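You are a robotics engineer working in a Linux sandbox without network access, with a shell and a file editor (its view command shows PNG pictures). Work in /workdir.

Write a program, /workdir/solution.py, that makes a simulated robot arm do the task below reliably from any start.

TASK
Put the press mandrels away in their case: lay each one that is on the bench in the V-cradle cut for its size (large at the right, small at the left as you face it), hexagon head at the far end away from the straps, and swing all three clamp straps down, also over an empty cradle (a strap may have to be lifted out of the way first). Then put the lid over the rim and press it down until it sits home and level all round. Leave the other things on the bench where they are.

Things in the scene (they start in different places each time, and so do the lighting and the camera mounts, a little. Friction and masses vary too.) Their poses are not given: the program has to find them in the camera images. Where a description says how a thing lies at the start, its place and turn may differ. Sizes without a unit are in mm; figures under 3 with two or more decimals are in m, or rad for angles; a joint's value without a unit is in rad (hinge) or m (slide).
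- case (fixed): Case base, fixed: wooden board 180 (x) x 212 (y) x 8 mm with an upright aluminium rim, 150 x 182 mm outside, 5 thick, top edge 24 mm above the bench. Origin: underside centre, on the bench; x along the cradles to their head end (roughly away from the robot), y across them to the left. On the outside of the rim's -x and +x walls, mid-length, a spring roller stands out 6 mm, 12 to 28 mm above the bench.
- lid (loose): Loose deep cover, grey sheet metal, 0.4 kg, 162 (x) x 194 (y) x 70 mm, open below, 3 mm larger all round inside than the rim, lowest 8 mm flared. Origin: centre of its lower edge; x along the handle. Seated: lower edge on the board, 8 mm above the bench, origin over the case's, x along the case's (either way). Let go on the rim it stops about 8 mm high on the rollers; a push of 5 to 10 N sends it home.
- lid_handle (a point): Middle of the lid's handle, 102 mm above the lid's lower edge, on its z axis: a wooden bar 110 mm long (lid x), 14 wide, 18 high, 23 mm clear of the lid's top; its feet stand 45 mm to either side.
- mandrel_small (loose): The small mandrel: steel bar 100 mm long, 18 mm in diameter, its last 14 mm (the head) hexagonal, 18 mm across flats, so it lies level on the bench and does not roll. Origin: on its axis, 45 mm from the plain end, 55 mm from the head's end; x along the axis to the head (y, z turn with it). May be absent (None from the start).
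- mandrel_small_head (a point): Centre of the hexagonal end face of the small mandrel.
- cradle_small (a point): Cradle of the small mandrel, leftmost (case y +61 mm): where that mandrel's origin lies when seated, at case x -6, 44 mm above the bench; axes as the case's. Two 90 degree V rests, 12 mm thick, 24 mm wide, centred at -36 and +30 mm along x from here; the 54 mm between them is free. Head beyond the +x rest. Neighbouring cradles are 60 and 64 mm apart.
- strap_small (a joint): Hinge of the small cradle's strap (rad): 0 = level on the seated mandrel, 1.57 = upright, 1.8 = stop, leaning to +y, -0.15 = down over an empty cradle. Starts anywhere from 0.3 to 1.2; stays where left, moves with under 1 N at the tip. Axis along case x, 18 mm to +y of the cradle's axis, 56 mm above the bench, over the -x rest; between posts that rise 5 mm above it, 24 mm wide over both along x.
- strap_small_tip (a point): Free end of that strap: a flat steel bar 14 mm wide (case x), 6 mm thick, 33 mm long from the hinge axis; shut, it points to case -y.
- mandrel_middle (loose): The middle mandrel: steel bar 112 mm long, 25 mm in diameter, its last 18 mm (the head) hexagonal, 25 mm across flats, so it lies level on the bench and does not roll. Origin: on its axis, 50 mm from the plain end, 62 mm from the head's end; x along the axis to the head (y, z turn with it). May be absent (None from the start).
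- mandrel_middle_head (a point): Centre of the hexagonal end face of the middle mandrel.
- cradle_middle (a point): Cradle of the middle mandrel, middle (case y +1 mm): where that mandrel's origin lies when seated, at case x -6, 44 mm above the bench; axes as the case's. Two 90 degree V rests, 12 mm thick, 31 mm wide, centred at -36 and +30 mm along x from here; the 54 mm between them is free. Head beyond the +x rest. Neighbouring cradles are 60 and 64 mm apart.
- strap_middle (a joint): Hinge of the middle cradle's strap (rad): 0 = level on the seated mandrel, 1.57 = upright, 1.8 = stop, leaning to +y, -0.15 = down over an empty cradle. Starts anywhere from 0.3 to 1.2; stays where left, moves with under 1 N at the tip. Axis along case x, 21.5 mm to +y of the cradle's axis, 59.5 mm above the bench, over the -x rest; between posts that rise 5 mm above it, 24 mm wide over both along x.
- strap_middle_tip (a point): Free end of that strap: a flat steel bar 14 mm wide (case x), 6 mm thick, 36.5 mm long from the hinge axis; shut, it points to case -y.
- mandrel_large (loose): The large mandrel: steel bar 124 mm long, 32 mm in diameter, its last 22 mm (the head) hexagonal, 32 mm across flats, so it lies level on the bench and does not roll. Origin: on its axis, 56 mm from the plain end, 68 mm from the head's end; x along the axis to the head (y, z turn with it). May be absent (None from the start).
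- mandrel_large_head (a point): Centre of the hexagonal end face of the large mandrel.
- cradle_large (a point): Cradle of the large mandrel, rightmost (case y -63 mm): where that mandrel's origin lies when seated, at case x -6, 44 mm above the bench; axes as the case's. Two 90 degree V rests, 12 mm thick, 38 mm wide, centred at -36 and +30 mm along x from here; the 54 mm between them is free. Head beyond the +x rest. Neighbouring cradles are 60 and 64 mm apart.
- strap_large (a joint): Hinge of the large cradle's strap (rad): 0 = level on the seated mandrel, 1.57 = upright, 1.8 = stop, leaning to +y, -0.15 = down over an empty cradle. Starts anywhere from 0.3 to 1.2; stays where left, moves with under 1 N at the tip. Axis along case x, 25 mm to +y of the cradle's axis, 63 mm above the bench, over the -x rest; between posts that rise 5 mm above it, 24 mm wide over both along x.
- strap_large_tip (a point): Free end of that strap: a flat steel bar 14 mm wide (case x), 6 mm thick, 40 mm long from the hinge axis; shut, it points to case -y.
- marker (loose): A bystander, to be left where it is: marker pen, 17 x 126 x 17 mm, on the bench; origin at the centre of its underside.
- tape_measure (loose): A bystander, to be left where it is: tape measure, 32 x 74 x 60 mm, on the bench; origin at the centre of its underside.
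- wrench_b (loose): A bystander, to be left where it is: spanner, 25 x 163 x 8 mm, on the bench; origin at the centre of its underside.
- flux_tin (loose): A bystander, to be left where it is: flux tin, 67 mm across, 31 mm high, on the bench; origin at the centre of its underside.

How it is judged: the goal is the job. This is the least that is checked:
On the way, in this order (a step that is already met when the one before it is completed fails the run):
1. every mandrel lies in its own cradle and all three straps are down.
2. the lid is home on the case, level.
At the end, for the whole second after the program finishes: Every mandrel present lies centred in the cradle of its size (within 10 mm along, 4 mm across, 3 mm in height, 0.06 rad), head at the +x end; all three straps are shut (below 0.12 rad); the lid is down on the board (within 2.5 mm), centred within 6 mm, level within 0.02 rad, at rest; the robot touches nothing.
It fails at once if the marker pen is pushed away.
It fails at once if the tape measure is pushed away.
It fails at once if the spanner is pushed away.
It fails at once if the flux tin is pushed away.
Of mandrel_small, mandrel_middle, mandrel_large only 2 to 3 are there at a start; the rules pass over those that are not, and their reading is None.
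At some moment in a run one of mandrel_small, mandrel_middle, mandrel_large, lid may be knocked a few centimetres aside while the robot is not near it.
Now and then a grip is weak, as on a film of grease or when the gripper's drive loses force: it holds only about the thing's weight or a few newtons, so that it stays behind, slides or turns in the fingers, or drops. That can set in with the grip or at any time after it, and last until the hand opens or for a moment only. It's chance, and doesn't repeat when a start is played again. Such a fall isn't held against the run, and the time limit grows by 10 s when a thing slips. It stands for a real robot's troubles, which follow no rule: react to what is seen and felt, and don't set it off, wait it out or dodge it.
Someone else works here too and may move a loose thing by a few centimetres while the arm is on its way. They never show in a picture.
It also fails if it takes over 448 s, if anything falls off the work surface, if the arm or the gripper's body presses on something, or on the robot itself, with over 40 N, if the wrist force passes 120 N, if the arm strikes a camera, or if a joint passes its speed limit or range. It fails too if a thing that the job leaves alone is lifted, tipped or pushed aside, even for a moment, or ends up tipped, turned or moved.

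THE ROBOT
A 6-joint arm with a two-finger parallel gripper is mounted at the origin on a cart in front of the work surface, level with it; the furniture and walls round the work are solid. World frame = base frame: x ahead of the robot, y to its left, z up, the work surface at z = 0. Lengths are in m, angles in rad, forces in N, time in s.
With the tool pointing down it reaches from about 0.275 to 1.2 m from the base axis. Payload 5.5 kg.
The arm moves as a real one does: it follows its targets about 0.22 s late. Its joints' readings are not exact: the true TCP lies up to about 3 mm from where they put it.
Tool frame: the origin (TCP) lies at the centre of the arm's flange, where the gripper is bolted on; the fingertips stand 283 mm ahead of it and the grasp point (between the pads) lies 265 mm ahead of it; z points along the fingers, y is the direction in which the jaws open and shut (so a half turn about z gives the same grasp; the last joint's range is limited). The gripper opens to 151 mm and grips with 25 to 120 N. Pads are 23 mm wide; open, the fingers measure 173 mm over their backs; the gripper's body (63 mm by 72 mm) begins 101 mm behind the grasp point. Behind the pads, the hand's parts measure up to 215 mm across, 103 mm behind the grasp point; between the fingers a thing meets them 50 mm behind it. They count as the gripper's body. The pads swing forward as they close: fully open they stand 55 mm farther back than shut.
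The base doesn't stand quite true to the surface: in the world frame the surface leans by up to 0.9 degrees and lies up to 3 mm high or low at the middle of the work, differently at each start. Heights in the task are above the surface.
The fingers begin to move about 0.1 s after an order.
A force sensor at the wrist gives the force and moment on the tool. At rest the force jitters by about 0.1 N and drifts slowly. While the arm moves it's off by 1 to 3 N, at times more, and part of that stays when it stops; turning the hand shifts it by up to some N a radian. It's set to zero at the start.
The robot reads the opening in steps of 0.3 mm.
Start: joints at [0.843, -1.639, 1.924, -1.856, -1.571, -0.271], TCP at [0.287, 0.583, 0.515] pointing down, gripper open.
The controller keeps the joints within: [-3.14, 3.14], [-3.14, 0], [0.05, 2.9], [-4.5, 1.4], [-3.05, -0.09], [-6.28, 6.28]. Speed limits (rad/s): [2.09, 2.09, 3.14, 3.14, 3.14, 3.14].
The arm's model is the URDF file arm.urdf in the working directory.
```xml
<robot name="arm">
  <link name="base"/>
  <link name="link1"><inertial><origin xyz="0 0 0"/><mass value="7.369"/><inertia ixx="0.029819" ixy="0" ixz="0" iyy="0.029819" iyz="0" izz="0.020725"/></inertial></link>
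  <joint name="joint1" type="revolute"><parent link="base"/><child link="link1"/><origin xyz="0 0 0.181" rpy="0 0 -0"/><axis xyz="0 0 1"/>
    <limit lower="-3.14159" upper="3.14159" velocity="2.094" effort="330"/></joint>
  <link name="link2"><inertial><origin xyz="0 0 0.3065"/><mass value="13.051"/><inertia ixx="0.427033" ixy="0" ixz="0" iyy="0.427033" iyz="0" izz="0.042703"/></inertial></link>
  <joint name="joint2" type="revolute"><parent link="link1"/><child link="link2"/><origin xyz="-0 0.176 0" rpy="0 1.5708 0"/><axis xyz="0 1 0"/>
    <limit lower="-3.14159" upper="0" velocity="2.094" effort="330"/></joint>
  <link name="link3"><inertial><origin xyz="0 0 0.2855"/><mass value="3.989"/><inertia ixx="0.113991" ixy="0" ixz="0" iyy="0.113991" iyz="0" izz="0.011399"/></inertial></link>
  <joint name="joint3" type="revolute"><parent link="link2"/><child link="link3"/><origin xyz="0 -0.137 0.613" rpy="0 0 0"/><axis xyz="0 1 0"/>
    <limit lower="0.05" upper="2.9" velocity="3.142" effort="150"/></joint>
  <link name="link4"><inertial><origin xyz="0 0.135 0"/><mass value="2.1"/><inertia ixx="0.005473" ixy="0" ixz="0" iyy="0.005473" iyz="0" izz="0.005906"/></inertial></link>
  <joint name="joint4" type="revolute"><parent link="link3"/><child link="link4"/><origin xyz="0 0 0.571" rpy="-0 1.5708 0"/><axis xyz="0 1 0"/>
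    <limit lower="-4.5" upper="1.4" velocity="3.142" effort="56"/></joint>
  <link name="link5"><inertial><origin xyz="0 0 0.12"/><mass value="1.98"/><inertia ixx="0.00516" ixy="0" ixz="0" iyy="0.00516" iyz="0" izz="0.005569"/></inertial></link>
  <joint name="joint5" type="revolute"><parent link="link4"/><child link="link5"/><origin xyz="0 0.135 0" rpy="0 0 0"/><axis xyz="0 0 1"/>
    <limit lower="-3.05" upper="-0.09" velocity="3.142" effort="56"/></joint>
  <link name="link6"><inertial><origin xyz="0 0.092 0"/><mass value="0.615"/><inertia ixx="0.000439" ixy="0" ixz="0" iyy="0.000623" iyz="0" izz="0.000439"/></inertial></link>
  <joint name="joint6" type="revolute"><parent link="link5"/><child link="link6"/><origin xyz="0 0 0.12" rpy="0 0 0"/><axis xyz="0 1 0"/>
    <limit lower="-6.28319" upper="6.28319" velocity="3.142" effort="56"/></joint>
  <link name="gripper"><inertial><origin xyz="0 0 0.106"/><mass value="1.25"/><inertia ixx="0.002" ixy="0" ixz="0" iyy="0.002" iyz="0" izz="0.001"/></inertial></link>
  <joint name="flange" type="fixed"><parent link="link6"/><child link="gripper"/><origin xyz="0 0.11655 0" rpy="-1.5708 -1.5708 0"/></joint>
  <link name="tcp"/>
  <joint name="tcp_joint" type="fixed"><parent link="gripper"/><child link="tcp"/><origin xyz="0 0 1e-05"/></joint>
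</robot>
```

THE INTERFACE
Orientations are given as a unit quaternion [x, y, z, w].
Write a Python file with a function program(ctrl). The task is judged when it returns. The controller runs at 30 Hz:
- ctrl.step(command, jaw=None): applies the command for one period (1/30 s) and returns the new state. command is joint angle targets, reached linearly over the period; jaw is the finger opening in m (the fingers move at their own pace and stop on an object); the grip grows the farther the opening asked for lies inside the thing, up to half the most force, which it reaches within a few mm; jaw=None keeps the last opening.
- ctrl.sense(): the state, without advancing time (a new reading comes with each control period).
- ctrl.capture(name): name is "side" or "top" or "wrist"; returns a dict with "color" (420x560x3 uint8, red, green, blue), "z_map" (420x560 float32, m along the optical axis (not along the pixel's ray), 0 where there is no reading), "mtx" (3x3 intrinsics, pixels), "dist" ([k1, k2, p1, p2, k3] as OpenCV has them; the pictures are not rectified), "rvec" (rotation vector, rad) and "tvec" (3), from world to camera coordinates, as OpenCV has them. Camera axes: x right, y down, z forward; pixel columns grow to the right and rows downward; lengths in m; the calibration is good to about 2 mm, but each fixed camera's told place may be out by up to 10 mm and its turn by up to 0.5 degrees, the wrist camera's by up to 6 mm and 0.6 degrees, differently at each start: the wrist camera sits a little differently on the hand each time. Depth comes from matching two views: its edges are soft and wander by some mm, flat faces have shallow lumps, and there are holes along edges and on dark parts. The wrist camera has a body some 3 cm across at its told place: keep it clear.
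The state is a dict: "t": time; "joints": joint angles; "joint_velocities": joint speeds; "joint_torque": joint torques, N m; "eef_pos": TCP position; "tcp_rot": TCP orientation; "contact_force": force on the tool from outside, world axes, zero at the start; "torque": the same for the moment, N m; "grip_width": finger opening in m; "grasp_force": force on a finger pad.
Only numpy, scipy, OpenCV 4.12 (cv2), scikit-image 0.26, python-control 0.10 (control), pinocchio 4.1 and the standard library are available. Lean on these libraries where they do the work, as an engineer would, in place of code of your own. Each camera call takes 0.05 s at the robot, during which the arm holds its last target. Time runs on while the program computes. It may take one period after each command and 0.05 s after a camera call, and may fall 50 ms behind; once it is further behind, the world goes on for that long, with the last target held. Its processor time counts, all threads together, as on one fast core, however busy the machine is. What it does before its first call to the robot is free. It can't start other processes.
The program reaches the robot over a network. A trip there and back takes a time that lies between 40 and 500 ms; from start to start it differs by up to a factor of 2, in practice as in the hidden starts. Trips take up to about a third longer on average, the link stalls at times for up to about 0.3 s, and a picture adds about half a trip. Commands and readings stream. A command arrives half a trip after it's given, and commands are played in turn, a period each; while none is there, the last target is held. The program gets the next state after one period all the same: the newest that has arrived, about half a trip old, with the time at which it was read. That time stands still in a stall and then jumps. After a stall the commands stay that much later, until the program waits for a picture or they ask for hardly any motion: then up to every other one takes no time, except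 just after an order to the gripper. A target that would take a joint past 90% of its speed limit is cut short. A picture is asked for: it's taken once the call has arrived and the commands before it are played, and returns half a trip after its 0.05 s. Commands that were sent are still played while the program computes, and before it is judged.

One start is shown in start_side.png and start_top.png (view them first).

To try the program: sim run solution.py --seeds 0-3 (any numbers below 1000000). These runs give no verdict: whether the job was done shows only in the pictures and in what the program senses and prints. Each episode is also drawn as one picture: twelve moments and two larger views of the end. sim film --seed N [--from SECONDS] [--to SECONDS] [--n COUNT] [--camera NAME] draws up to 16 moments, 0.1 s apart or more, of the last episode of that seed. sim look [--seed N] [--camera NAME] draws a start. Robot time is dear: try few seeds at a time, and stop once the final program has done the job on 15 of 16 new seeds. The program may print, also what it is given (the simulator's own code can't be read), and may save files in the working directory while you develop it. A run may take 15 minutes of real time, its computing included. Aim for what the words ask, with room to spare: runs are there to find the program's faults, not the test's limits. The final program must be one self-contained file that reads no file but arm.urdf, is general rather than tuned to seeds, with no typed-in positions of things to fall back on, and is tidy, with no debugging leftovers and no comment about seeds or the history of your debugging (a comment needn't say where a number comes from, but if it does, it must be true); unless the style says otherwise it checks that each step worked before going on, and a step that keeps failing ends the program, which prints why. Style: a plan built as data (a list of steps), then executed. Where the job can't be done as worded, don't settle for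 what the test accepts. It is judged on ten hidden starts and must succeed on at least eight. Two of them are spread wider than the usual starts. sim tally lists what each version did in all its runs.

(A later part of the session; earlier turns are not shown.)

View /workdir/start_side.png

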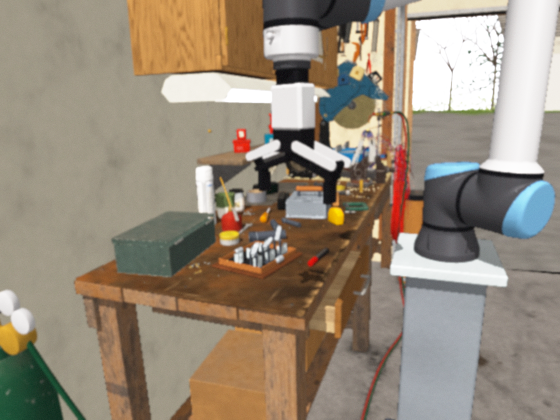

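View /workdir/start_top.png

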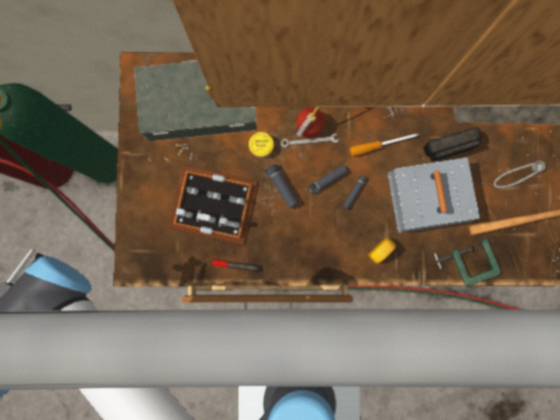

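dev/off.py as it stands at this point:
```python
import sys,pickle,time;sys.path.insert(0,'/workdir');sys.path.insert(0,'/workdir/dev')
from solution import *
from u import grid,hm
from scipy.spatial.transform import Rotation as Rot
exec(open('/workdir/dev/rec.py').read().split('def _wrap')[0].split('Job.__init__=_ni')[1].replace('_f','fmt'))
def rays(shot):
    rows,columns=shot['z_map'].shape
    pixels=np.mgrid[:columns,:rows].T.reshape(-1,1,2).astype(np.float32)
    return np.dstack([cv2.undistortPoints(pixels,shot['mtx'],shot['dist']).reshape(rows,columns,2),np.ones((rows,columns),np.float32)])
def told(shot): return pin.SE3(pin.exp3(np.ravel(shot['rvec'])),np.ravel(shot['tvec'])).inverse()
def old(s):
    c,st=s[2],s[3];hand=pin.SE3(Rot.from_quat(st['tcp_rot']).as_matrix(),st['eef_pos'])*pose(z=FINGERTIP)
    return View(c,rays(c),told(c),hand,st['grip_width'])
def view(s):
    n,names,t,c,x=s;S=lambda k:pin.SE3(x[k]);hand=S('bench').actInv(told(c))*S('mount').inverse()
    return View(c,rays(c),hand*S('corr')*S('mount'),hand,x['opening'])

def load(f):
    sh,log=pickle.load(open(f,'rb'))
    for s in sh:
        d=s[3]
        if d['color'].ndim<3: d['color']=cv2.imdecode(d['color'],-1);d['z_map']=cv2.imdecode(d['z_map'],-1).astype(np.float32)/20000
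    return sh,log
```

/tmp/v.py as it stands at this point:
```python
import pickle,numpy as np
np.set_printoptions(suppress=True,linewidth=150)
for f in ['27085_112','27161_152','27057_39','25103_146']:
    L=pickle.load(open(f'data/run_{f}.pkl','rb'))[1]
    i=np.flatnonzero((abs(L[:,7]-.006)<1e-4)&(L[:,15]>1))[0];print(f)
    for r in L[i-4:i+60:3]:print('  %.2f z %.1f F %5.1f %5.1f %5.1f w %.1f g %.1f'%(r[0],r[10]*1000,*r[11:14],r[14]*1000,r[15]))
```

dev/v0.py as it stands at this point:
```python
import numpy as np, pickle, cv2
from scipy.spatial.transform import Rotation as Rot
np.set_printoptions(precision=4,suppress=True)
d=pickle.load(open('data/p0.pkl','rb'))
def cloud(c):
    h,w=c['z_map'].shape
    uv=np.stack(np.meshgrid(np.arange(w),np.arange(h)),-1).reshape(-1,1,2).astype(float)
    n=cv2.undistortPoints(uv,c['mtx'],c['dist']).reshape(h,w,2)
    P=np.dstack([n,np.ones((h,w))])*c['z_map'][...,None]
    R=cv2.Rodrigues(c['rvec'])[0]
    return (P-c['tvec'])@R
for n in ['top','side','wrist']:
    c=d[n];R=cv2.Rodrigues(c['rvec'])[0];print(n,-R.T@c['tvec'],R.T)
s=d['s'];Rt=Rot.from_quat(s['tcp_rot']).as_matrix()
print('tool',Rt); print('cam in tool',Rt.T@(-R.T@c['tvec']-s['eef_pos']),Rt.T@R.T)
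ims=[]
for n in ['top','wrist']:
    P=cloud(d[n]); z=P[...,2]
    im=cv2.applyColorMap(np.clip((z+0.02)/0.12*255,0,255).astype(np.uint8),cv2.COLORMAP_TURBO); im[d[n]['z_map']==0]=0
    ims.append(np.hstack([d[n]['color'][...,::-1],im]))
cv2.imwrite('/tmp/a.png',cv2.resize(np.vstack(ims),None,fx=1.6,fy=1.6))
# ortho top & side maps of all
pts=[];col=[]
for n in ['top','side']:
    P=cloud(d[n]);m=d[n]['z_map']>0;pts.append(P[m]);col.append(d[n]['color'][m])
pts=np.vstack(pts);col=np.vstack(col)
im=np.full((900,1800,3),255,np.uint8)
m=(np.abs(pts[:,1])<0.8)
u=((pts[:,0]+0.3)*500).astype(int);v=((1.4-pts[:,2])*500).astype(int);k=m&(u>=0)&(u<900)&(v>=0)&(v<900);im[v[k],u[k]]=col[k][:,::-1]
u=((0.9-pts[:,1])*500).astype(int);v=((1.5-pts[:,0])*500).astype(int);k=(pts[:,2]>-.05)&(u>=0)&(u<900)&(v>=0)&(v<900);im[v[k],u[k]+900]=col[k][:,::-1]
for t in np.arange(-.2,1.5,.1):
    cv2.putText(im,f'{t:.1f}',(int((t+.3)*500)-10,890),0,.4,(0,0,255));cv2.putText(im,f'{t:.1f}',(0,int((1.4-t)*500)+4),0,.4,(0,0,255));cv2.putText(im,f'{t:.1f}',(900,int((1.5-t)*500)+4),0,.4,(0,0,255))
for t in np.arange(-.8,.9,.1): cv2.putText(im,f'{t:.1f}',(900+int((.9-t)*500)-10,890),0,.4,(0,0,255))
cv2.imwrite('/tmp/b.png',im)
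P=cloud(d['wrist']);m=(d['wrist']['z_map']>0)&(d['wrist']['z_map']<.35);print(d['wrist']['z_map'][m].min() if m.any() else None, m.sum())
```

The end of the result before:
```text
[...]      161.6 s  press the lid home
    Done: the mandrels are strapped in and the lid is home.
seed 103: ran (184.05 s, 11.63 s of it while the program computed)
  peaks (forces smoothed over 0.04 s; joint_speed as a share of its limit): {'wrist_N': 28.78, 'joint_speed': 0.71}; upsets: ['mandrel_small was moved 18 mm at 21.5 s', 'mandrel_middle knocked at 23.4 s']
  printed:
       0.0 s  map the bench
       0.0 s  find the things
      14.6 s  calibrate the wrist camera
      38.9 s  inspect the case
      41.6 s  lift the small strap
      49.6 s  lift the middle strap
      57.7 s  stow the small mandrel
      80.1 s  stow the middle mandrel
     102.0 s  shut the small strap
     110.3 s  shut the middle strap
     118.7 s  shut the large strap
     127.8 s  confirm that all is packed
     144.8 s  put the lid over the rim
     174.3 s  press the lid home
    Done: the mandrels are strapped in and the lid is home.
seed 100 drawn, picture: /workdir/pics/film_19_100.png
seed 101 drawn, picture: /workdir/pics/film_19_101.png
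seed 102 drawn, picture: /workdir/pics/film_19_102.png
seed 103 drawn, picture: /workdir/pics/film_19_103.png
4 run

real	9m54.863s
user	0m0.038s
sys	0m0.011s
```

```bash
cd /workdir; for r in 104-107 108-111 112-115; do sim run solution.py --seeds $r >> data/final_b.txt; done; grep -v -E "^ +[0-9.]+ s  (map|find|calib|inspect|lift|shut|confirm|press|stow|put)|printed:" data/final_b.txt
```

```text
seed 104: ran (183.02 s, 12.42 s of it while the program computed)
  peaks (forces smoothed over 0.04 s; joint_speed as a share of its limit): {'wrist_N': 30.68, 'joint_speed': 0.72}; upsets: ['mandrel_small knocked at 29.0 s']
    Done: the mandrels are strapped in and the lid is home.
seed 105: ran (190.36 s, 10.45 s of it while the program computed)
  peaks (forces smoothed over 0.04 s; joint_speed as a share of its limit): {'wrist_N': 27.47, 'joint_speed': 0.63}; upsets: ['mandrel_small was moved 29 mm at 19.1 s', 'mandrel_middle knocked at 29.1 s']
    Done: the mandrels are strapped in and the lid is home.
seed 106: ran (251.07 s, 13.29 s of it while the program computed)
  peaks (forces smoothed over 0.04 s; joint_speed as a share of its limit): {'wrist_N': 30.34, 'joint_speed': 0.63}; upsets: ['mandrel_small knocked at 45.1 s']
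              setback: it sits askew in the fingers
      66.2 s  take stock
              setback: the fingers got no firm grip
      89.6 s  take stock
              setback: it slipped out of the fingers
     191.5 s  take stock
    Done: the mandrels are strapped in and the lid is home.
seed 107: ran (225.22 s, 14.26 s of it while the program computed)
  peaks (forces smoothed over 0.04 s; joint_speed as a share of its limit): {'wrist_N': 29.33, 'joint_speed': 0.68}; upsets: ['mandrel_middle knocked at 51.3 s']
              setback: it is not to be seen
     113.7 s  take stock
    Done: the mandrels are strapped in and the lid is home.
seed 104 drawn, picture: /workdir/pics/film_23_104.png
seed 105 drawn, picture: /workdir/pics/film_23_105.png
seed 106 drawn, picture: /workdir/pics/film_23_106.png
seed 107 drawn, picture: /workdir/pics/film_23_107.png
4 run
seed 108: ran (193.84 s, 11.32 s of it while the program computed)
  peaks (forces smoothed over 0.04 s; joint_speed as a share of its limit): {'wrist_N': 29.88, 'joint_speed': 0.71}; upsets: ['mandrel_small was moved 27 mm at 20.9 s', 'mandrel_middle knocked at 53.9 s']
    Done: the mandrels are strapped in and the lid is home.
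seed 109: ran (197.52 s, 14.03 s of it while the program computed)
  peaks (forces smoothed over 0.04 s; joint_speed as a share of its limit): {'wrist_N': 30.33, 'joint_speed': 0.63}
    Done: the mandrels are strapped in and the lid is home.
seed 110: ran (188.3 s, 11.92 s of it while the program computed)
  peaks (forces smoothed over 0.04 s; joint_speed as a share of its limit): {'wrist_N': 32.25, 'joint_speed': 0.7}; upsets: ['mandrel_large knocked at 48.8 s']
    Done: the mandrels are strapped in and the lid is home.
seed 111: ran (217.16 s, 14.75 s of it while the program computed)
  peaks (forces smoothed over 0.04 s; joint_speed as a share of its limit): {'wrist_N': 28.48, 'joint_speed': 0.63}; upsets: ['mandrel_small knocked at 12.8 s']
              setback: it slipped out of the fingers
     154.6 s  take stock
    Done: the mandrels are strapped in and the lid is home.
seed 108 drawn, picture: /workdir/pics/film_27_108.png
seed 109 drawn, picture: /workdir/pics/film_27_109.png
seed 110 drawn, picture: /workdir/pics/film_27_110.png
seed 111 drawn, picture: /workdir/pics/film_27_111.png
4 run
seed 112: ran (221.79 s, 14.58 s of it while the program computed)
  peaks (forces smoothed over 0.04 s; joint_speed as a share of its limit): {'wrist_N': 28.91, 'joint_speed': 0.62}; upsets: ['mandrel_middle knocked at 53.8 s']
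              setback: it sits askew in the fingers
      71.5 s  take stock
    Done: the mandrels are strapped in and the lid is home.
seed 113: ran (198.49 s, 10.07 s of it while the program computed)
  peaks (forces smoothed over 0.04 s; joint_speed as a share of its limit): {'wrist_N': 29.57, 'joint_speed': 0.76}
    Done: the mandrels are strapped in and the lid is home.
seed 114: ran (180.53 s, 10.67 s of it while the program computed)
  peaks (forces smoothed over 0.04 s; joint_speed as a share of its limit): {'wrist_N': 27.6, 'joint_speed': 0.63}; upsets: ['mandrel_small knocked at 8.9 s']
    Done: the mandrels are strapped in and the lid is home.
seed 115: ran (247.96 s, 13.12 s of it while the program computed)
  peaks (forces smoothed over 0.04 s; joint_speed as a share of its limit): {'wrist_N': 31.45, 'joint_speed': 0.72}; upsets: ['mandrel_small knocked at 34.2 s']
              setback: it sits askew in the fingers
      77.0 s  take stock
              setback: it slipped out of the fingers
     197.8 s  take stock
    Done: the mandrels are strapped in and the lid is home.
seed 112 drawn, picture: /workdir/pics/film_31_112.png
seed 113 drawn, picture: /workdir/pics/film_31_113.png
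seed 114 drawn, picture: /workdir/pics/film_31_114.png
seed 115 drawn, picture: /workdir/pics/film_31_115.png
4 run
```

```bash
cd /workdir; python3 -c "
import cv2,glob,numpy as np
ims=[]
for s in range(100,116):
    im=cv2.imread(glob.glob(f'pics/film_*_{s}.png')[0])[675:,600:][50:340,100:].copy();im=cv2.convertScaleAbs(im,alpha=1.5);cv2.putText(im,str(s),(5,20),0,.7,(0,255,255),2);ims.append(im)
cv2.imwrite('/tmp/a.png',np.vstack([np.hstack(ims[i:i+4]) for i in range(0,16,4)]))
"; awk '/^seed (106|107|111|112|115): ran/{p=1} /Done|Stopped/{if(p)print;p=0} p' data/final_b.txt | grep -E "seed|stow|setback|lid over|take"; sim film --seed 107 --from 82 --to 135 --n 16 --camera wrist; sim tally; md5sum solution.py
```

View /tmp/a.png

```text
seed 106: ran (251.07 s, 13.29 s of it while the program computed)
      56.9 s  stow the small mandrel
              setback: it sits askew in the fingers
      66.2 s  take stock
      81.3 s  stow the middle mandrel
              setback: the fingers got no firm grip
      89.6 s  take stock
      95.6 s  stow the small mandrel
     117.3 s  stow the middle mandrel
     182.6 s  put the lid over the rim
              setback: it slipped out of the fingers
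     191.5 s  take stock
     211.9 s  put the lid over the rim
seed 107: ran (225.22 s, 14.26 s of it while the program computed)
      63.2 s  stow the small mandrel
      85.2 s  stow the middle mandrel
              setback: it is not to be seen
     113.7 s  take stock
     118.6 s  stow the large mandrel
     139.1 s  stow the middle mandrel
     186.7 s  put the lid over the rim
seed 111: ran (217.16 s, 14.75 s of it while the program computed)
      58.5 s  stow the small mandrel
      79.8 s  stow the middle mandrel
     145.9 s  put the lid over the rim
              setback: it slipped out of the fingers
     154.6 s  take stock
     175.9 s  put the lid over the rim
seed 112: ran (221.79 s, 14.58 s of it while the program computed)
      60.8 s  stow the middle mandrel
              setback: it sits askew in the fingers
      71.5 s  take stock
      86.6 s  stow the large mandrel
     108.9 s  stow the middle mandrel
     177.8 s  put the lid over the rim
seed 115: ran (247.96 s, 13.12 s of it while the program computed)
      65.3 s  stow the small mandrel
              setback: it sits askew in the fingers
      77.0 s  take stock
      93.4 s  stow the middle mandrel
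     115.8 s  stow the large mandrel
     136.1 s  stow the small mandrel
     186.9 s  put the lid over the rim
              setback: it slipped out of the fingers
     197.8 s  take stock
     205.8 s  put the lid over the rim
picture: /workdir/pics/part_2_107.png
versions 1-1: 1 runs
version 2, dev/p1.py: 1 runs, on seeds 0; peak wrist force 2 N, highest fall 0 mm, largest shift of a thing to be left alone 0 mm
version 3, dev/p2.py: 1 runs, on seeds 0; peak wrist force 39 N, highest fall 0 mm, largest shift of a thing to be left alone 0 mm
version 4, dev/trial.py: 1 runs, on seeds 0; peak wrist force 5 N, highest fall 0 mm, largest shift of a thing to be left alone 0 mm
version 5, dev/trial.py: 1 runs, on seeds 0; peak wrist force 29 N, highest fall 0 mm, largest shift of a thing to be left alone 0 mm
version 6, dev/trial.py: 3 runs, on seeds 1-3; peak wrist force 32 N, highest fall 0 mm, largest shift of a thing to be left alone 23 mm
version 7, dev/trial_4.py: 1 runs, on seeds 4; peak wrist force 29 N, highest fall 32 mm, largest shift of a thing to be left alone 0 mm
version 8, dev/trial_5.py: 1 runs, on seeds 5; peak wrist force 29 N, highest fall 72 mm, largest shift of a thing to be left alone 146 mm
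version 9, dev/trial_7.py: 1 runs, on seeds 7; peak wrist force 126 N, highest fall 53 mm, largest shift of a thing to be left alone 0 mm
version 10, dev/trial_4.py: 1 runs, on seeds 4; peak wrist force 30 N, highest fall 73 mm, largest shift of a thing to be left alone 0 mm
version 11, dev/trial_6.py: 2 runs, on seeds 6,8; peak wrist force 30 N, highest fall 0 mm, largest shift of a thing to be left alone 0 mm
version 12, dev/trial_7.py: 1 runs, on seeds 7; peak wrist force 30 N, highest fall 62 mm, largest shift of a thing to be left alone 0 mm
version 13, solution.py as it stands: 16 runs, on seeds 100-115; peak wrist force 32 N, highest fall 1 mm, largest shift of a thing to be left alone 5 mm
c2a9b0a291cbc8b9f2e3efcdbe1c6b8c  solution.py
```

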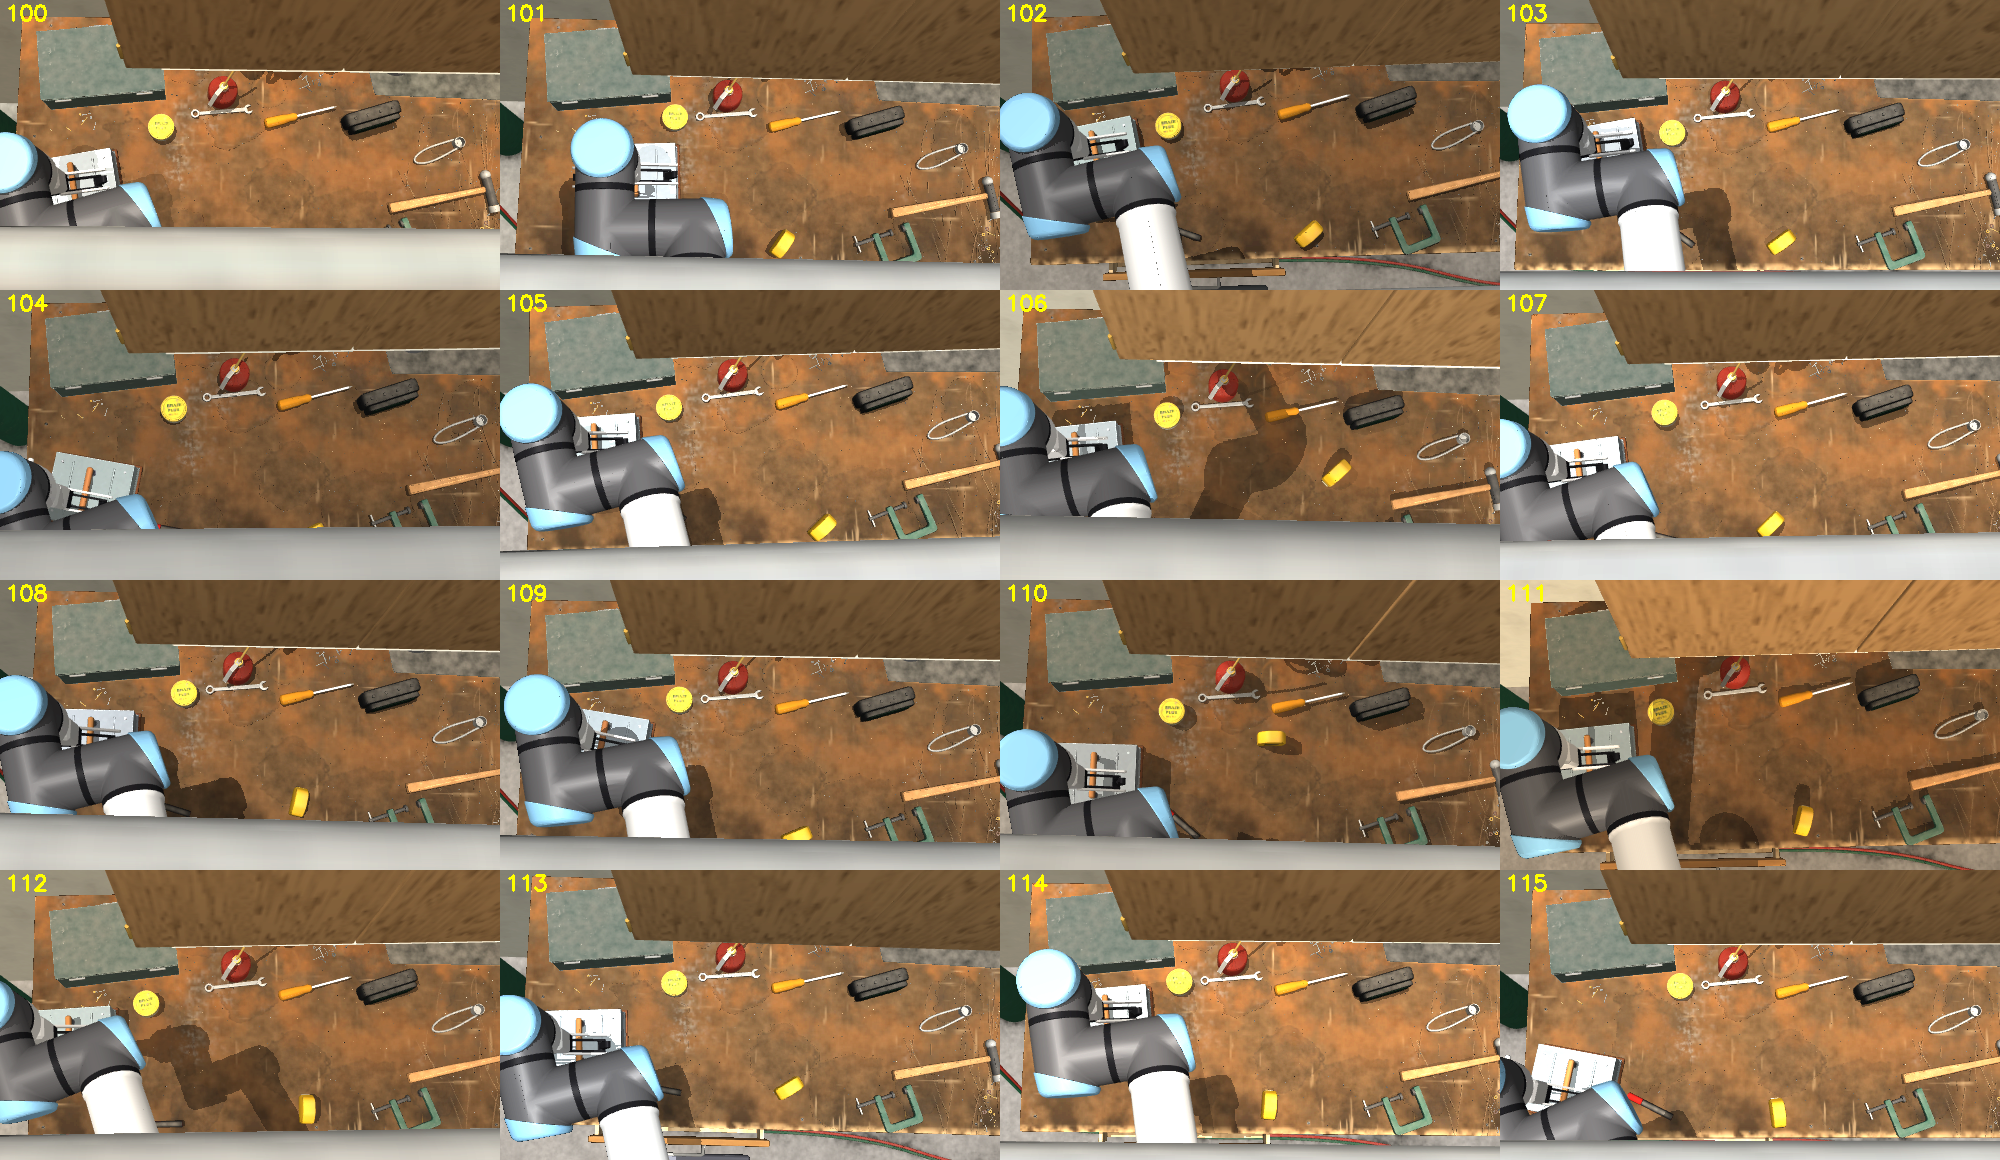

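```bash
cd /workdir; cat > /tmp/v.py <<'E'
import sys,glob;sys.path.insert(0,'dev')
from off import *
for name,f in [(1,'22347_116'),(2,'22336_45'),(3,'22579_89')]:
    sh,L=load(f'data/run_{f}.pkl');print('seed',name)
    for i,s in enumerate(sh):
        if s[0]!='wrist' or s[4] is None: continue
        v=view(s);c=s[3];W=out_of(pin.SE3(s[4]['bench']),v.points)
        uv=cv2.projectPoints(W[::3].astype(float),c['rvec'],c['tvec'],c['mtx'],c['dist'])[0][:,0].round().astype(int).clip(0,[559,419])
        col=c['color'][uv[:,1],uv[:,0]].astype(float);P=W[::3];h=v.levelled[::3,2];o=[]
        red=(col[:,0]>2.6*col[:,1])&(h>.012)&(h<.021)&(P[:,0]<.6)
        yel=(col[:,1]>.68*col[:,0])&(col[:,2]<.3*col[:,0])
        for n,k,m in(('cap',red,25),('tape',yel&(h>.052)&(h<.065),60),('tin',yel&(h>.028)&(h<.034)&(P[:,0]>.57)&(P[:,1]>0),400)):
            if k.sum()>m and not v.fringe[::3][k].any():o.append(f'{n} {np.round(np.median(P[k,:2],0)*1000)}')
        if o:print('  %.0f'%s[2],s[1][2],*o)
E
python3 /tmp/v.py 2>&1 | grep -v Warn
```

View /workdir/pics/part_2_107.png

```text
seed 1
  5 survey cap [451.  77.]
  7 survey cap [452.  74.] tape [476. -99.] tin [647.  93.]
  10 survey tape [ 476. -102.]
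  20 look_at cap [450.  76.]
  22 look_at cap [453.  82.]
  24 look_at cap [454.  83.]
  38 look_at cap [453.  75.]
  46 look_at cap [454.  77.]
  54 look_at cap [453.  77.]
  56 look_at cap [456.  75.] tape [485. -95.]
  59 pick_mandrel cap [456.  76.]
  63 check_mandrel_held cap [457.  77.]
  66 check_mandrel_held cap [456.  80.]
  75 look_at cap [454.  77.]
  77 look_at tape [481. -99.] tin [651.  93.]
  81 pick_mandrel tin [650.  94.]
  85 check_mandrel_held cap [456.  73.] tin [651.  94.]
  87 check_mandrel_held cap [457.  78.]
  96 look_at cap [454.  77.]
  104 look_at cap [454.  77.]
  113 look_at cap [453.  77.]
  122 look_at cap [453.  77.]
  123 look_at cap [454.  77.]
  128 survey cap [455.  76.]
  130 survey cap [454.  74.] tape [482. -98.] tin [651.  95.]
  132 survey tape [ 481. -100.]
  139 look_at tape [ 483. -107.]
  142 pick_lid tape [ 483. -107.]
  150 check_lid_held cap [457.  81.]
  165 look_at cap [456.  80.]
  172 look_at cap [457.  81.]
seed 2
  3 survey cap [369. 221.]
  5 survey cap [371. 224.] tin [667. 133.]
  7 survey tin [668. 133.]
  9 survey tape [ 376. -182.]
  11 survey tape [ 376. -188.]
  20 look_at cap [369. 220.]
  22 look_at cap [366. 220.]
  24 look_at cap [365. 222.]
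  27 look_at cap [364. 225.]
  37 look_at cap [368. 223.]
  45 look_at cap [368. 223.]
  53 look_at cap [369. 221.]
  55 look_at tin [663. 135.]
  75 look_at cap [368. 222.]
  78 look_at tape [ 373. -183.]
  89 check_mandrel_held tape [ 374. -181.]
  100 look_at cap [369. 222.]
  109 look_at cap [369. 223.]
  117 look_at cap [369. 222.]
  126 look_at cap [369. 223.]
  128 look_at cap [369. 223.]
  130 survey cap [367. 224.]
  132 survey cap [369. 223.]
  134 survey tin [666. 135.]
  136 survey tape [ 374. -180.]
  138 survey tape [ 373. -186.]
  143 look_at tape [ 374. -188.]
  167 look_at cap [368. 222.]
  174 look_at cap [368. 220.]
seed 3
  3 survey cap [415. 223.]
  6 survey cap [418. 221.]
  8 survey tape [ 381. -104.]
  10 survey tape [ 383. -108.]
  22 look_at cap [417. 223.]
  25 look_at cap [420. 221.]
  27 look_at cap [419. 221.]
  42 look_at cap [418. 222.]
  50 look_at cap [417. 222.]
  58 look_at cap [417. 221.]
  65 look_at cap [417. 222.]
  68 look_at tape [385. -97.]
  75 check_mandrel_held tape [383. -96.]
  77 set_mandrel_down tape [383. -96.]
  99 look_at tape [383. -97.]
  103 look_at tape [391. -92.]
  105 look_at cap [417. 222.]
  109 look_at tape [383. -97.]
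  116 check_mandrel_held tape [384. -98.]
  117 set_mandrel_down tape [384. -98.]
  138 look_at tape [383. -97.]
  142 look_at cap [417. 222.]
  145 look_at tape [383. -96.]
  152 check_mandrel_held tape [384. -98.]
  156 check_mandrel_held cap [420. 220.]
  165 look_at cap [417. 222.]
  167 look_at cap [419. 218.]
  175 check_mandrel_held tape [396. -88.]
  177 check_mandrel_held cap [419. 220.]
  186 look_at cap [418. 221.]
  202 check_mandrel_held tape [390. -97.] tin [683.  97.]
  213 look_at cap [418. 222.]
  221 look_at cap [417. 221.]
  230 look_at cap [417. 221.]
  238 look_at cap [418. 222.]
  240 look_at cap [417. 221.]
  246 pick_lid tape [ 381. -101.]
  250 check_lid_held tape [ 383. -101.]
  270 look_at cap [416. 216.]
  278 look_at cap [416. 217.]
```

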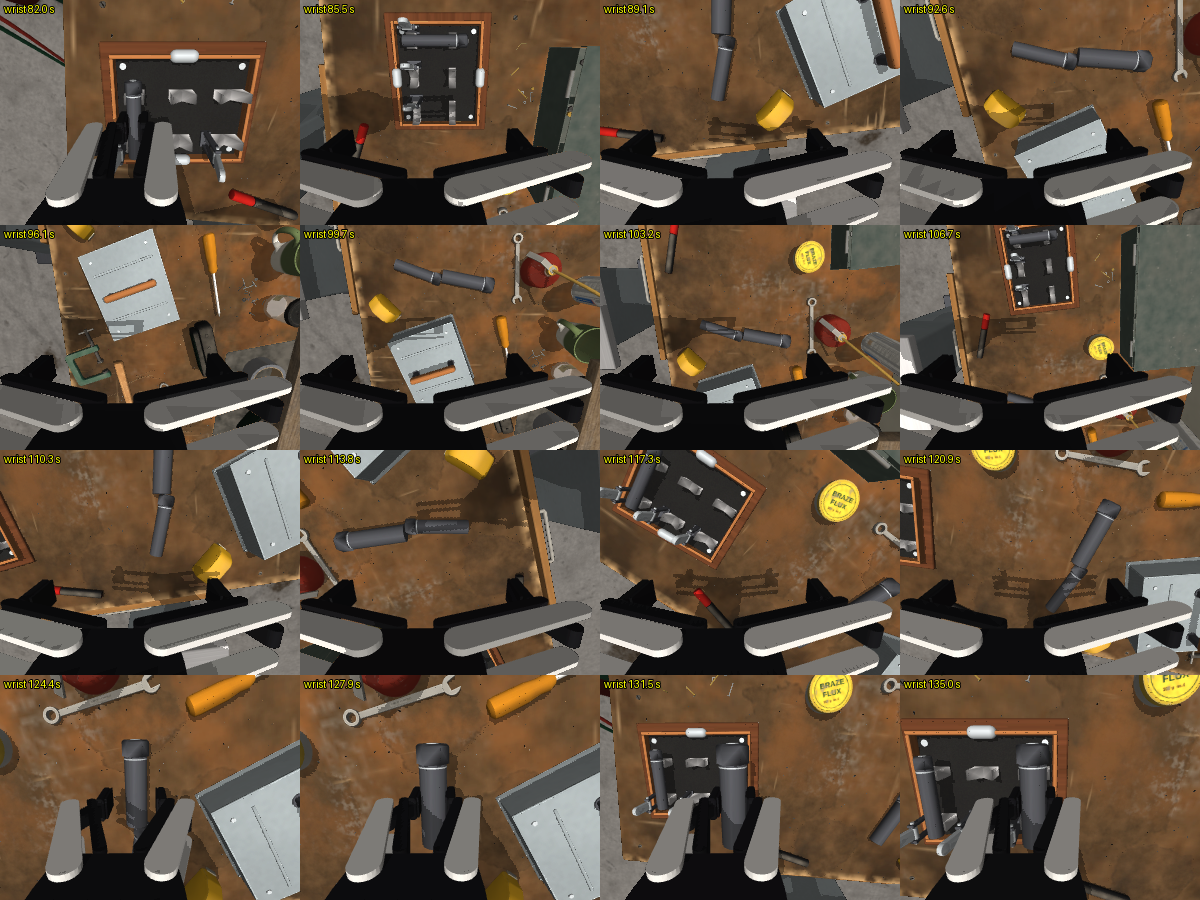

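```bash
cd /workdir; for s in 1 2 3; do sim film --seed $s --camera top --n 2 --from 0 --to $( [ $s = 3 ] && echo 279 || echo 173 ); done; python3 -c "
import cv2,glob,os
f=sorted(glob.glob('pics/part_*'),key=os.path.getmtime)[-3:];ims=[cv2.imread(x) for x in f];print(f,[i.shape for i in ims])
import numpy as np;cv2.imwrite('/tmp/a.png',cv2.convertScaleAbs(np.vstack(ims),alpha=1.5))"
```

View /tmp/a.png

```text
picture: /workdir/pics/part_3_1.png
picture: /workdir/pics/part_4_2.png
picture: /workdir/pics/part_5_3.png
['pics/part_3_1.png', 'pics/part_4_2.png', 'pics/part_5_3.png'] [(450, 1200, 3), (450, 1200, 3), (450, 1200, 3)]
```

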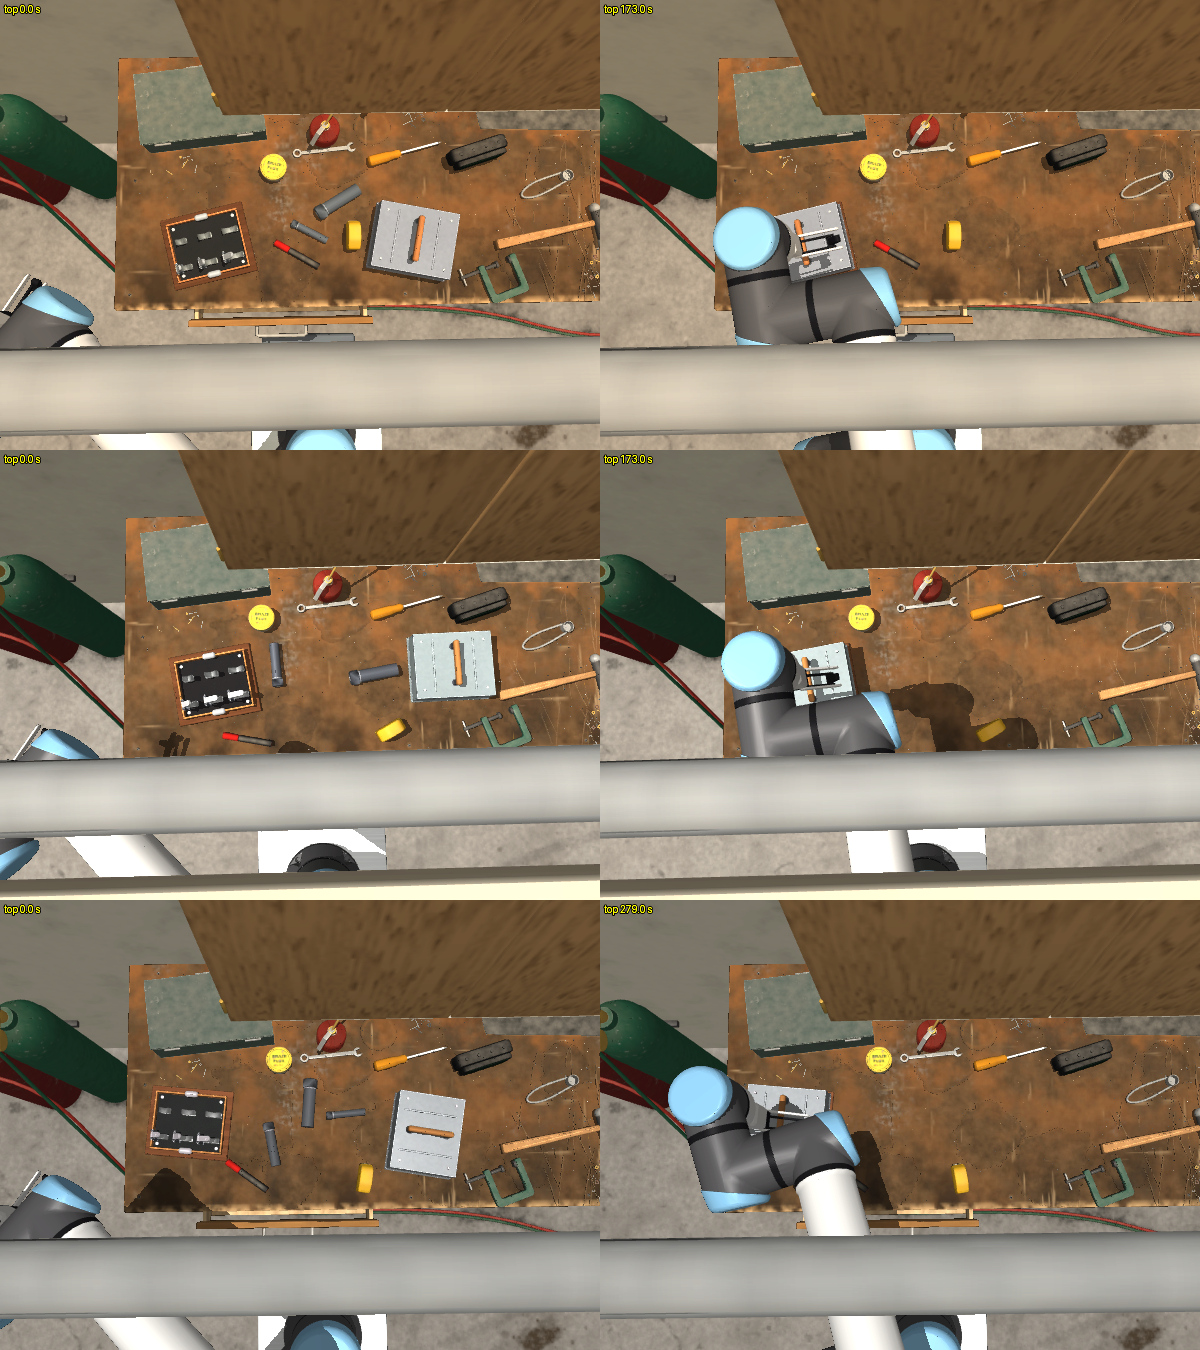

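```bash
cd /workdir; cat > /tmp/v.py <<'E'
import subprocess,re,cv2,glob,numpy as np
def film(s,a,b):
    o=subprocess.run(f'sim film --seed {s} --camera top --n 2 --from {a} --to {b}',shell=True,capture_output=True,text=True).stdout
    im=cv2.imread(o.split('picture: ')[1].strip());return im[:,:600],im[:,600:]
def cents(im):
    b,g,r=cv2.split(im.astype(float));out=[]
    for n,m,lo in(('yellow',(g>.68*r)&(g<1.05*r)&(b<.3*r)&(r>50),90),('red',(r>3*g)&(r>60),40)):
        m[:110]=0;m[330:]=0;m[:,:110]=0
        k,l,st,c=cv2.connectedComponentsWithStats(m.astype(np.uint8))
        out+=[(n,c[i],st[i,4]) for i in range(1,k) if st[i,4]>lo]
    return out
def cmp(a,b):
    o=[]
    for n,c,ar in cents(a):
        q=[(np.linalg.norm(c-d),br) for m,d,br in cents(b) if m==n]
        d,br=min(q) if q else (99,0)
        o.append(f'{n}@{c.round().astype(int).tolist()}:'+(f'{d*2.5:.1f}' if d<15 and .8<br/ar<1.25 else 'hid'))
    return ' '.join(o)
a,b=film(3,33.5,36.5);print('seed 3, across the knock:',cmp(a,b));cv2.imwrite('/tmp/b.png',cv2.resize(cv2.convertScaleAbs(np.hstack([a[150:330,280:500],b[150:330,280:500]]),alpha=1.5),None,fx=3,fy=3))
txt=open('data/final_a.txt').read()+open('data/final_b.txt').read()
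for s in range(100,116):
    blk=txt.split(f'seed {s}: ran')[1].split('Done')[0];t=float(re.findall(r'([\d.]+) s  put the lid',blk)[-1])+4
    a,b=film(s,0,t);e=cv2.imread(glob.glob(f'pics/film_*_{s}.png')[0])[675:,600:]
    cv2.imwrite(f'/tmp/f{s}.png',np.hstack([a,b,e]))
    print(s,'| before lid:',cmp(a,b),'| end:',cmp(a,e),flush=True)
E
python3 /tmp/v.py
```

View /tmp/b.png

```text
seed 3, across the knock: yellow@[279, 160]:0.0 yellow@[364, 278]:11.6
100 | before lid: yellow@[261, 177]:0.0 red@[317, 131]:0.0 red@[332, 137]:0.0 red@[250, 269]:0.0 | end: yellow@[261, 177]:0.0 red@[317, 131]:0.0 red@[332, 137]:0.0 red@[250, 269]:hid
101 | before lid: yellow@[275, 167]:0.0 yellow@[382, 294]:0.1 red@[336, 137]:0.0 red@[331, 155]:0.0 red@[242, 282]:0.0 | end: yellow@[275, 167]:0.0 yellow@[382, 294]:0.1 red@[336, 137]:0.0 red@[331, 155]:0.0 red@[242, 282]:hid
102 | before lid: yellow@[269, 175]:0.0 yellow@[408, 284]:0.3 red@[343, 126]:0.0 red@[260, 274]:0.0 | end: yellow@[269, 175]:0.0 yellow@[408, 284]:0.1 red@[343, 126]:0.0 red@[260, 274]:hid
103 | before lid: yellow@[380, 292]:0.0 red@[259, 270]:0.0 | end: yellow@[380, 292]:0.0 red@[259, 270]:hid
104 | before lid: yellow@[274, 168]:0.0 red@[343, 126]:0.0 red@[117, 262]:0.0 red@[251, 285]:0.0 | end: yellow@[274, 168]:0.0 red@[343, 126]:0.0 red@[117, 262]:hid red@[251, 285]:hid
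105 | before lid: yellow@[270, 167]:0.0 yellow@[422, 287]:0.2 red@[337, 144]:0.0 red@[251, 255]:0.0 red@[118, 266]:0.0 | end: yellow@[270, 167]:0.0 yellow@[422, 287]:0.1 red@[337, 144]:0.0 red@[251, 255]:hid red@[118, 266]:0.7
106 | before lid: yellow@[267, 177]:5.1 yellow@[437, 233]:0.2 red@[332, 136]:0.0 red@[223, 264]:0.0 | end: yellow@[267, 177]:5.1 yellow@[437, 233]:0.2 red@[332, 136]:0.6 red@[223, 264]:hid
107 | before lid: yellow@[265, 172]:0.0 yellow@[370, 284]:0.2 red@[340, 133]:0.0 red@[333, 153]:0.0 red@[117, 269]:0.0 red@[238, 291]:0.0 | end: yellow@[265, 172]:0.0 yellow@[370, 284]:0.2 red@[340, 133]:0.0 red@[333, 153]:0.0 red@[117, 269]:hid red@[238, 291]:hid
108 | before lid: yellow@[284, 163]:0.0 yellow@[398, 272]:0.2 red@[249, 271]:0.0 | end: yellow@[284, 163]:0.0 yellow@[398, 272]:0.2 red@[249, 271]:hid
109 | before lid: yellow@[280, 169]:0.0 yellow@[398, 304]:hid red@[342, 138]:0.0 red@[335, 158]:0.0 red@[252, 261]:0.0 | end: yellow@[280, 169]:0.0 yellow@[398, 304]:0.2 red@[342, 138]:0.0 red@[335, 158]:0.0 red@[252, 261]:hid
110 | before lid: yellow@[272, 181]:0.0 yellow@[371, 208]:0.2 red@[322, 136]:0.0 red@[339, 138]:0.0 red@[266, 280]:0.1 | end: yellow@[272, 181]:0.0 yellow@[371, 208]:0.2 red@[322, 136]:0.0 red@[339, 138]:0.0 red@[266, 280]:hid
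111 | before lid: yellow@[261, 181]:0.0 yellow@[403, 290]:0.1 red@[328, 134]:0.4 red@[340, 146]:0.0 red@[117, 269]:0.0 red@[232, 274]:0.0 | end: yellow@[261, 181]:0.0 yellow@[403, 290]:0.1 red@[328, 134]:0.0 red@[340, 146]:0.2 red@[117, 269]:hid red@[232, 274]:hid
112 | before lid: yellow@[246, 183]:0.0 yellow@[407, 289]:1.4 red@[330, 134]:0.0 red@[345, 137]:0.0 red@[338, 156]:0.0 red@[119, 272]:0.0 red@[240, 304]:0.2 | end: yellow@[246, 183]:0.0 yellow@[407, 289]:0.2 red@[330, 134]:0.0 red@[345, 137]:0.0 red@[338, 156]:0.0 red@[119, 272]:hid red@[240, 304]:hid
113 | before lid: yellow@[275, 163]:0.0 yellow@[388, 268]:0.8 red@[328, 149]:0.0 red@[240, 265]:0.0 | end: yellow@[275, 163]:0.0 yellow@[388, 268]:0.2 red@[328, 149]:0.0 red@[240, 265]:hid
114 | before lid: yellow@[368, 285]:0.7 red@[325, 128]:0.0 red@[341, 130]:0.0 red@[334, 150]:0.0 red@[255, 272]:0.0 | end: yellow@[368, 285]:0.2 red@[325, 128]:0.0 red@[341, 130]:0.0 red@[334, 150]:0.0 red@[255, 272]:hid
115 | before lid: yellow@[275, 165]:0.0 yellow@[377, 293]:hid red@[341, 134]:0.0 red@[331, 155]:0.0 red@[116, 267]:0.0 red@[234, 278]:0.0 | end: yellow@[275, 165]:0.0 yellow@[377, 293]:0.0 red@[341, 134]:0.0 red@[331, 155]:0.0 red@[116, 267]:hid red@[234, 278]:0.7
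```

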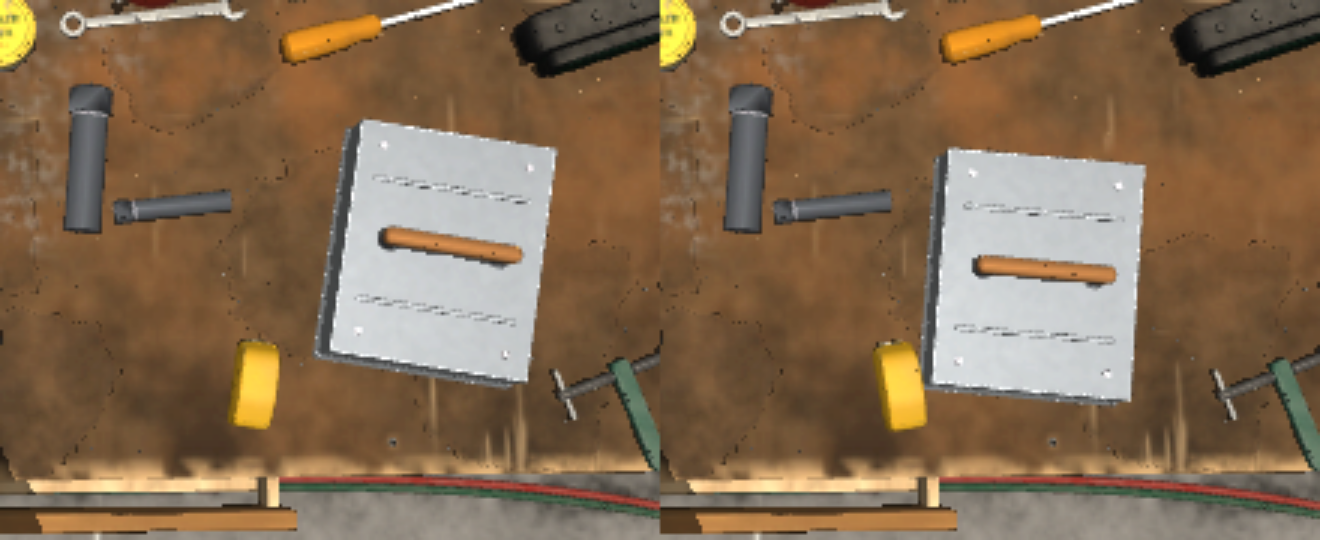

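```bash
cd /workdir; sed -i '/^a,b=film(3/,$d' /tmp/v.py; cat >> /tmp/v.py <<'E'
a,b=film(106,44.5,47);print('across the knock:',cmp(a,b))
c,d=film(106,47,186);print('after it:',cmp(c,d))
cv2.imwrite('/tmp/b.png',cv2.resize(cv2.convertScaleAbs(np.hstack([i[130:280,200:370] for i in (a,b,d)]),alpha=1.5),None,fx=3,fy=3))
E
python3 /tmp/v.py; md5sum solution.py
```

View /tmp/b.png

```text
across the knock: yellow@[267, 177]:3.3 yellow@[437, 233]:0.0 red@[332, 136]:0.0
after it: yellow@[267, 175]:1.8 yellow@[437, 233]:0.0 red@[332, 136]:0.6 red@[224, 265]:hid
c2a9b0a291cbc8b9f2e3efcdbe1c6b8c  solution.py
```

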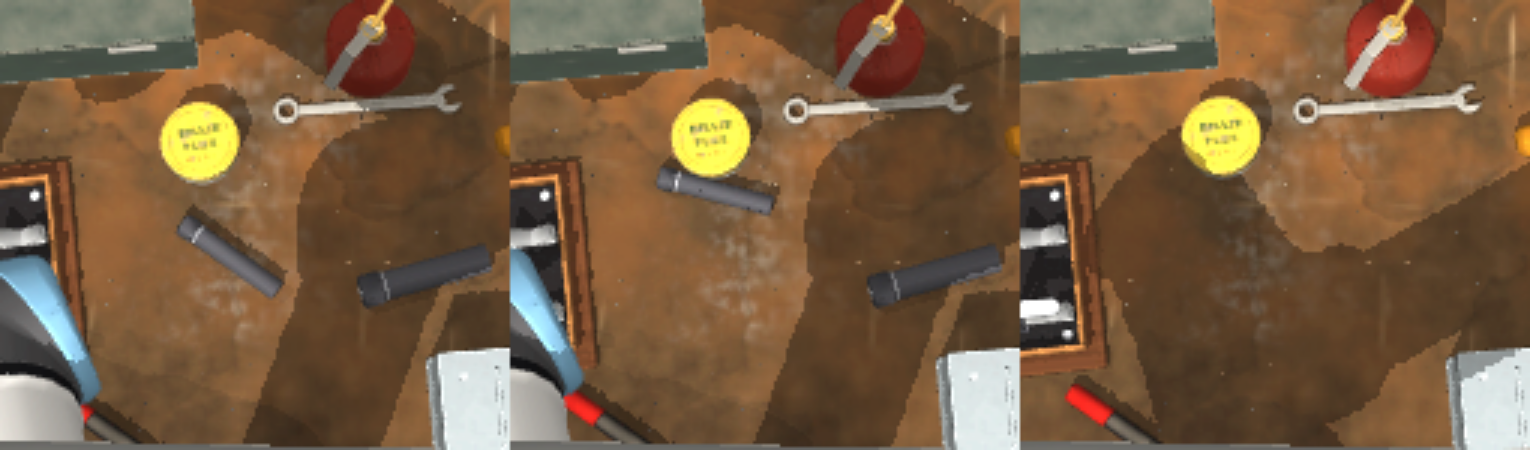

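```bash
cd /workdir; sed -i '/^a,b=film(106/,$d' /tmp/v.py; cat >> /tmp/v.py <<'E'
for t0,t1 in((47,56),(56,84)):
    c,d=film(106,t0,t1);print(t0,t1,cmp(c,d))
E
python3 /tmp/v.py; cat data/final_a.txt data/final_b.txt | grep -o "knocked\|was moved" | sort | uniq -c; rm -rf __pycache__; md5sum solution.py
```

```text
47 56 yellow@[267, 175]:0.0 yellow@[437, 233]:0.0 red@[332, 136]:0.0 red@[224, 265]:hid
56 84 yellow@[267, 175]:1.8 yellow@[437, 233]:0.0 red@[332, 136]:0.6
     14 knocked
      4 was moved
c2a9b0a291cbc8b9f2e3efcdbe1c6b8c  solution.py
```

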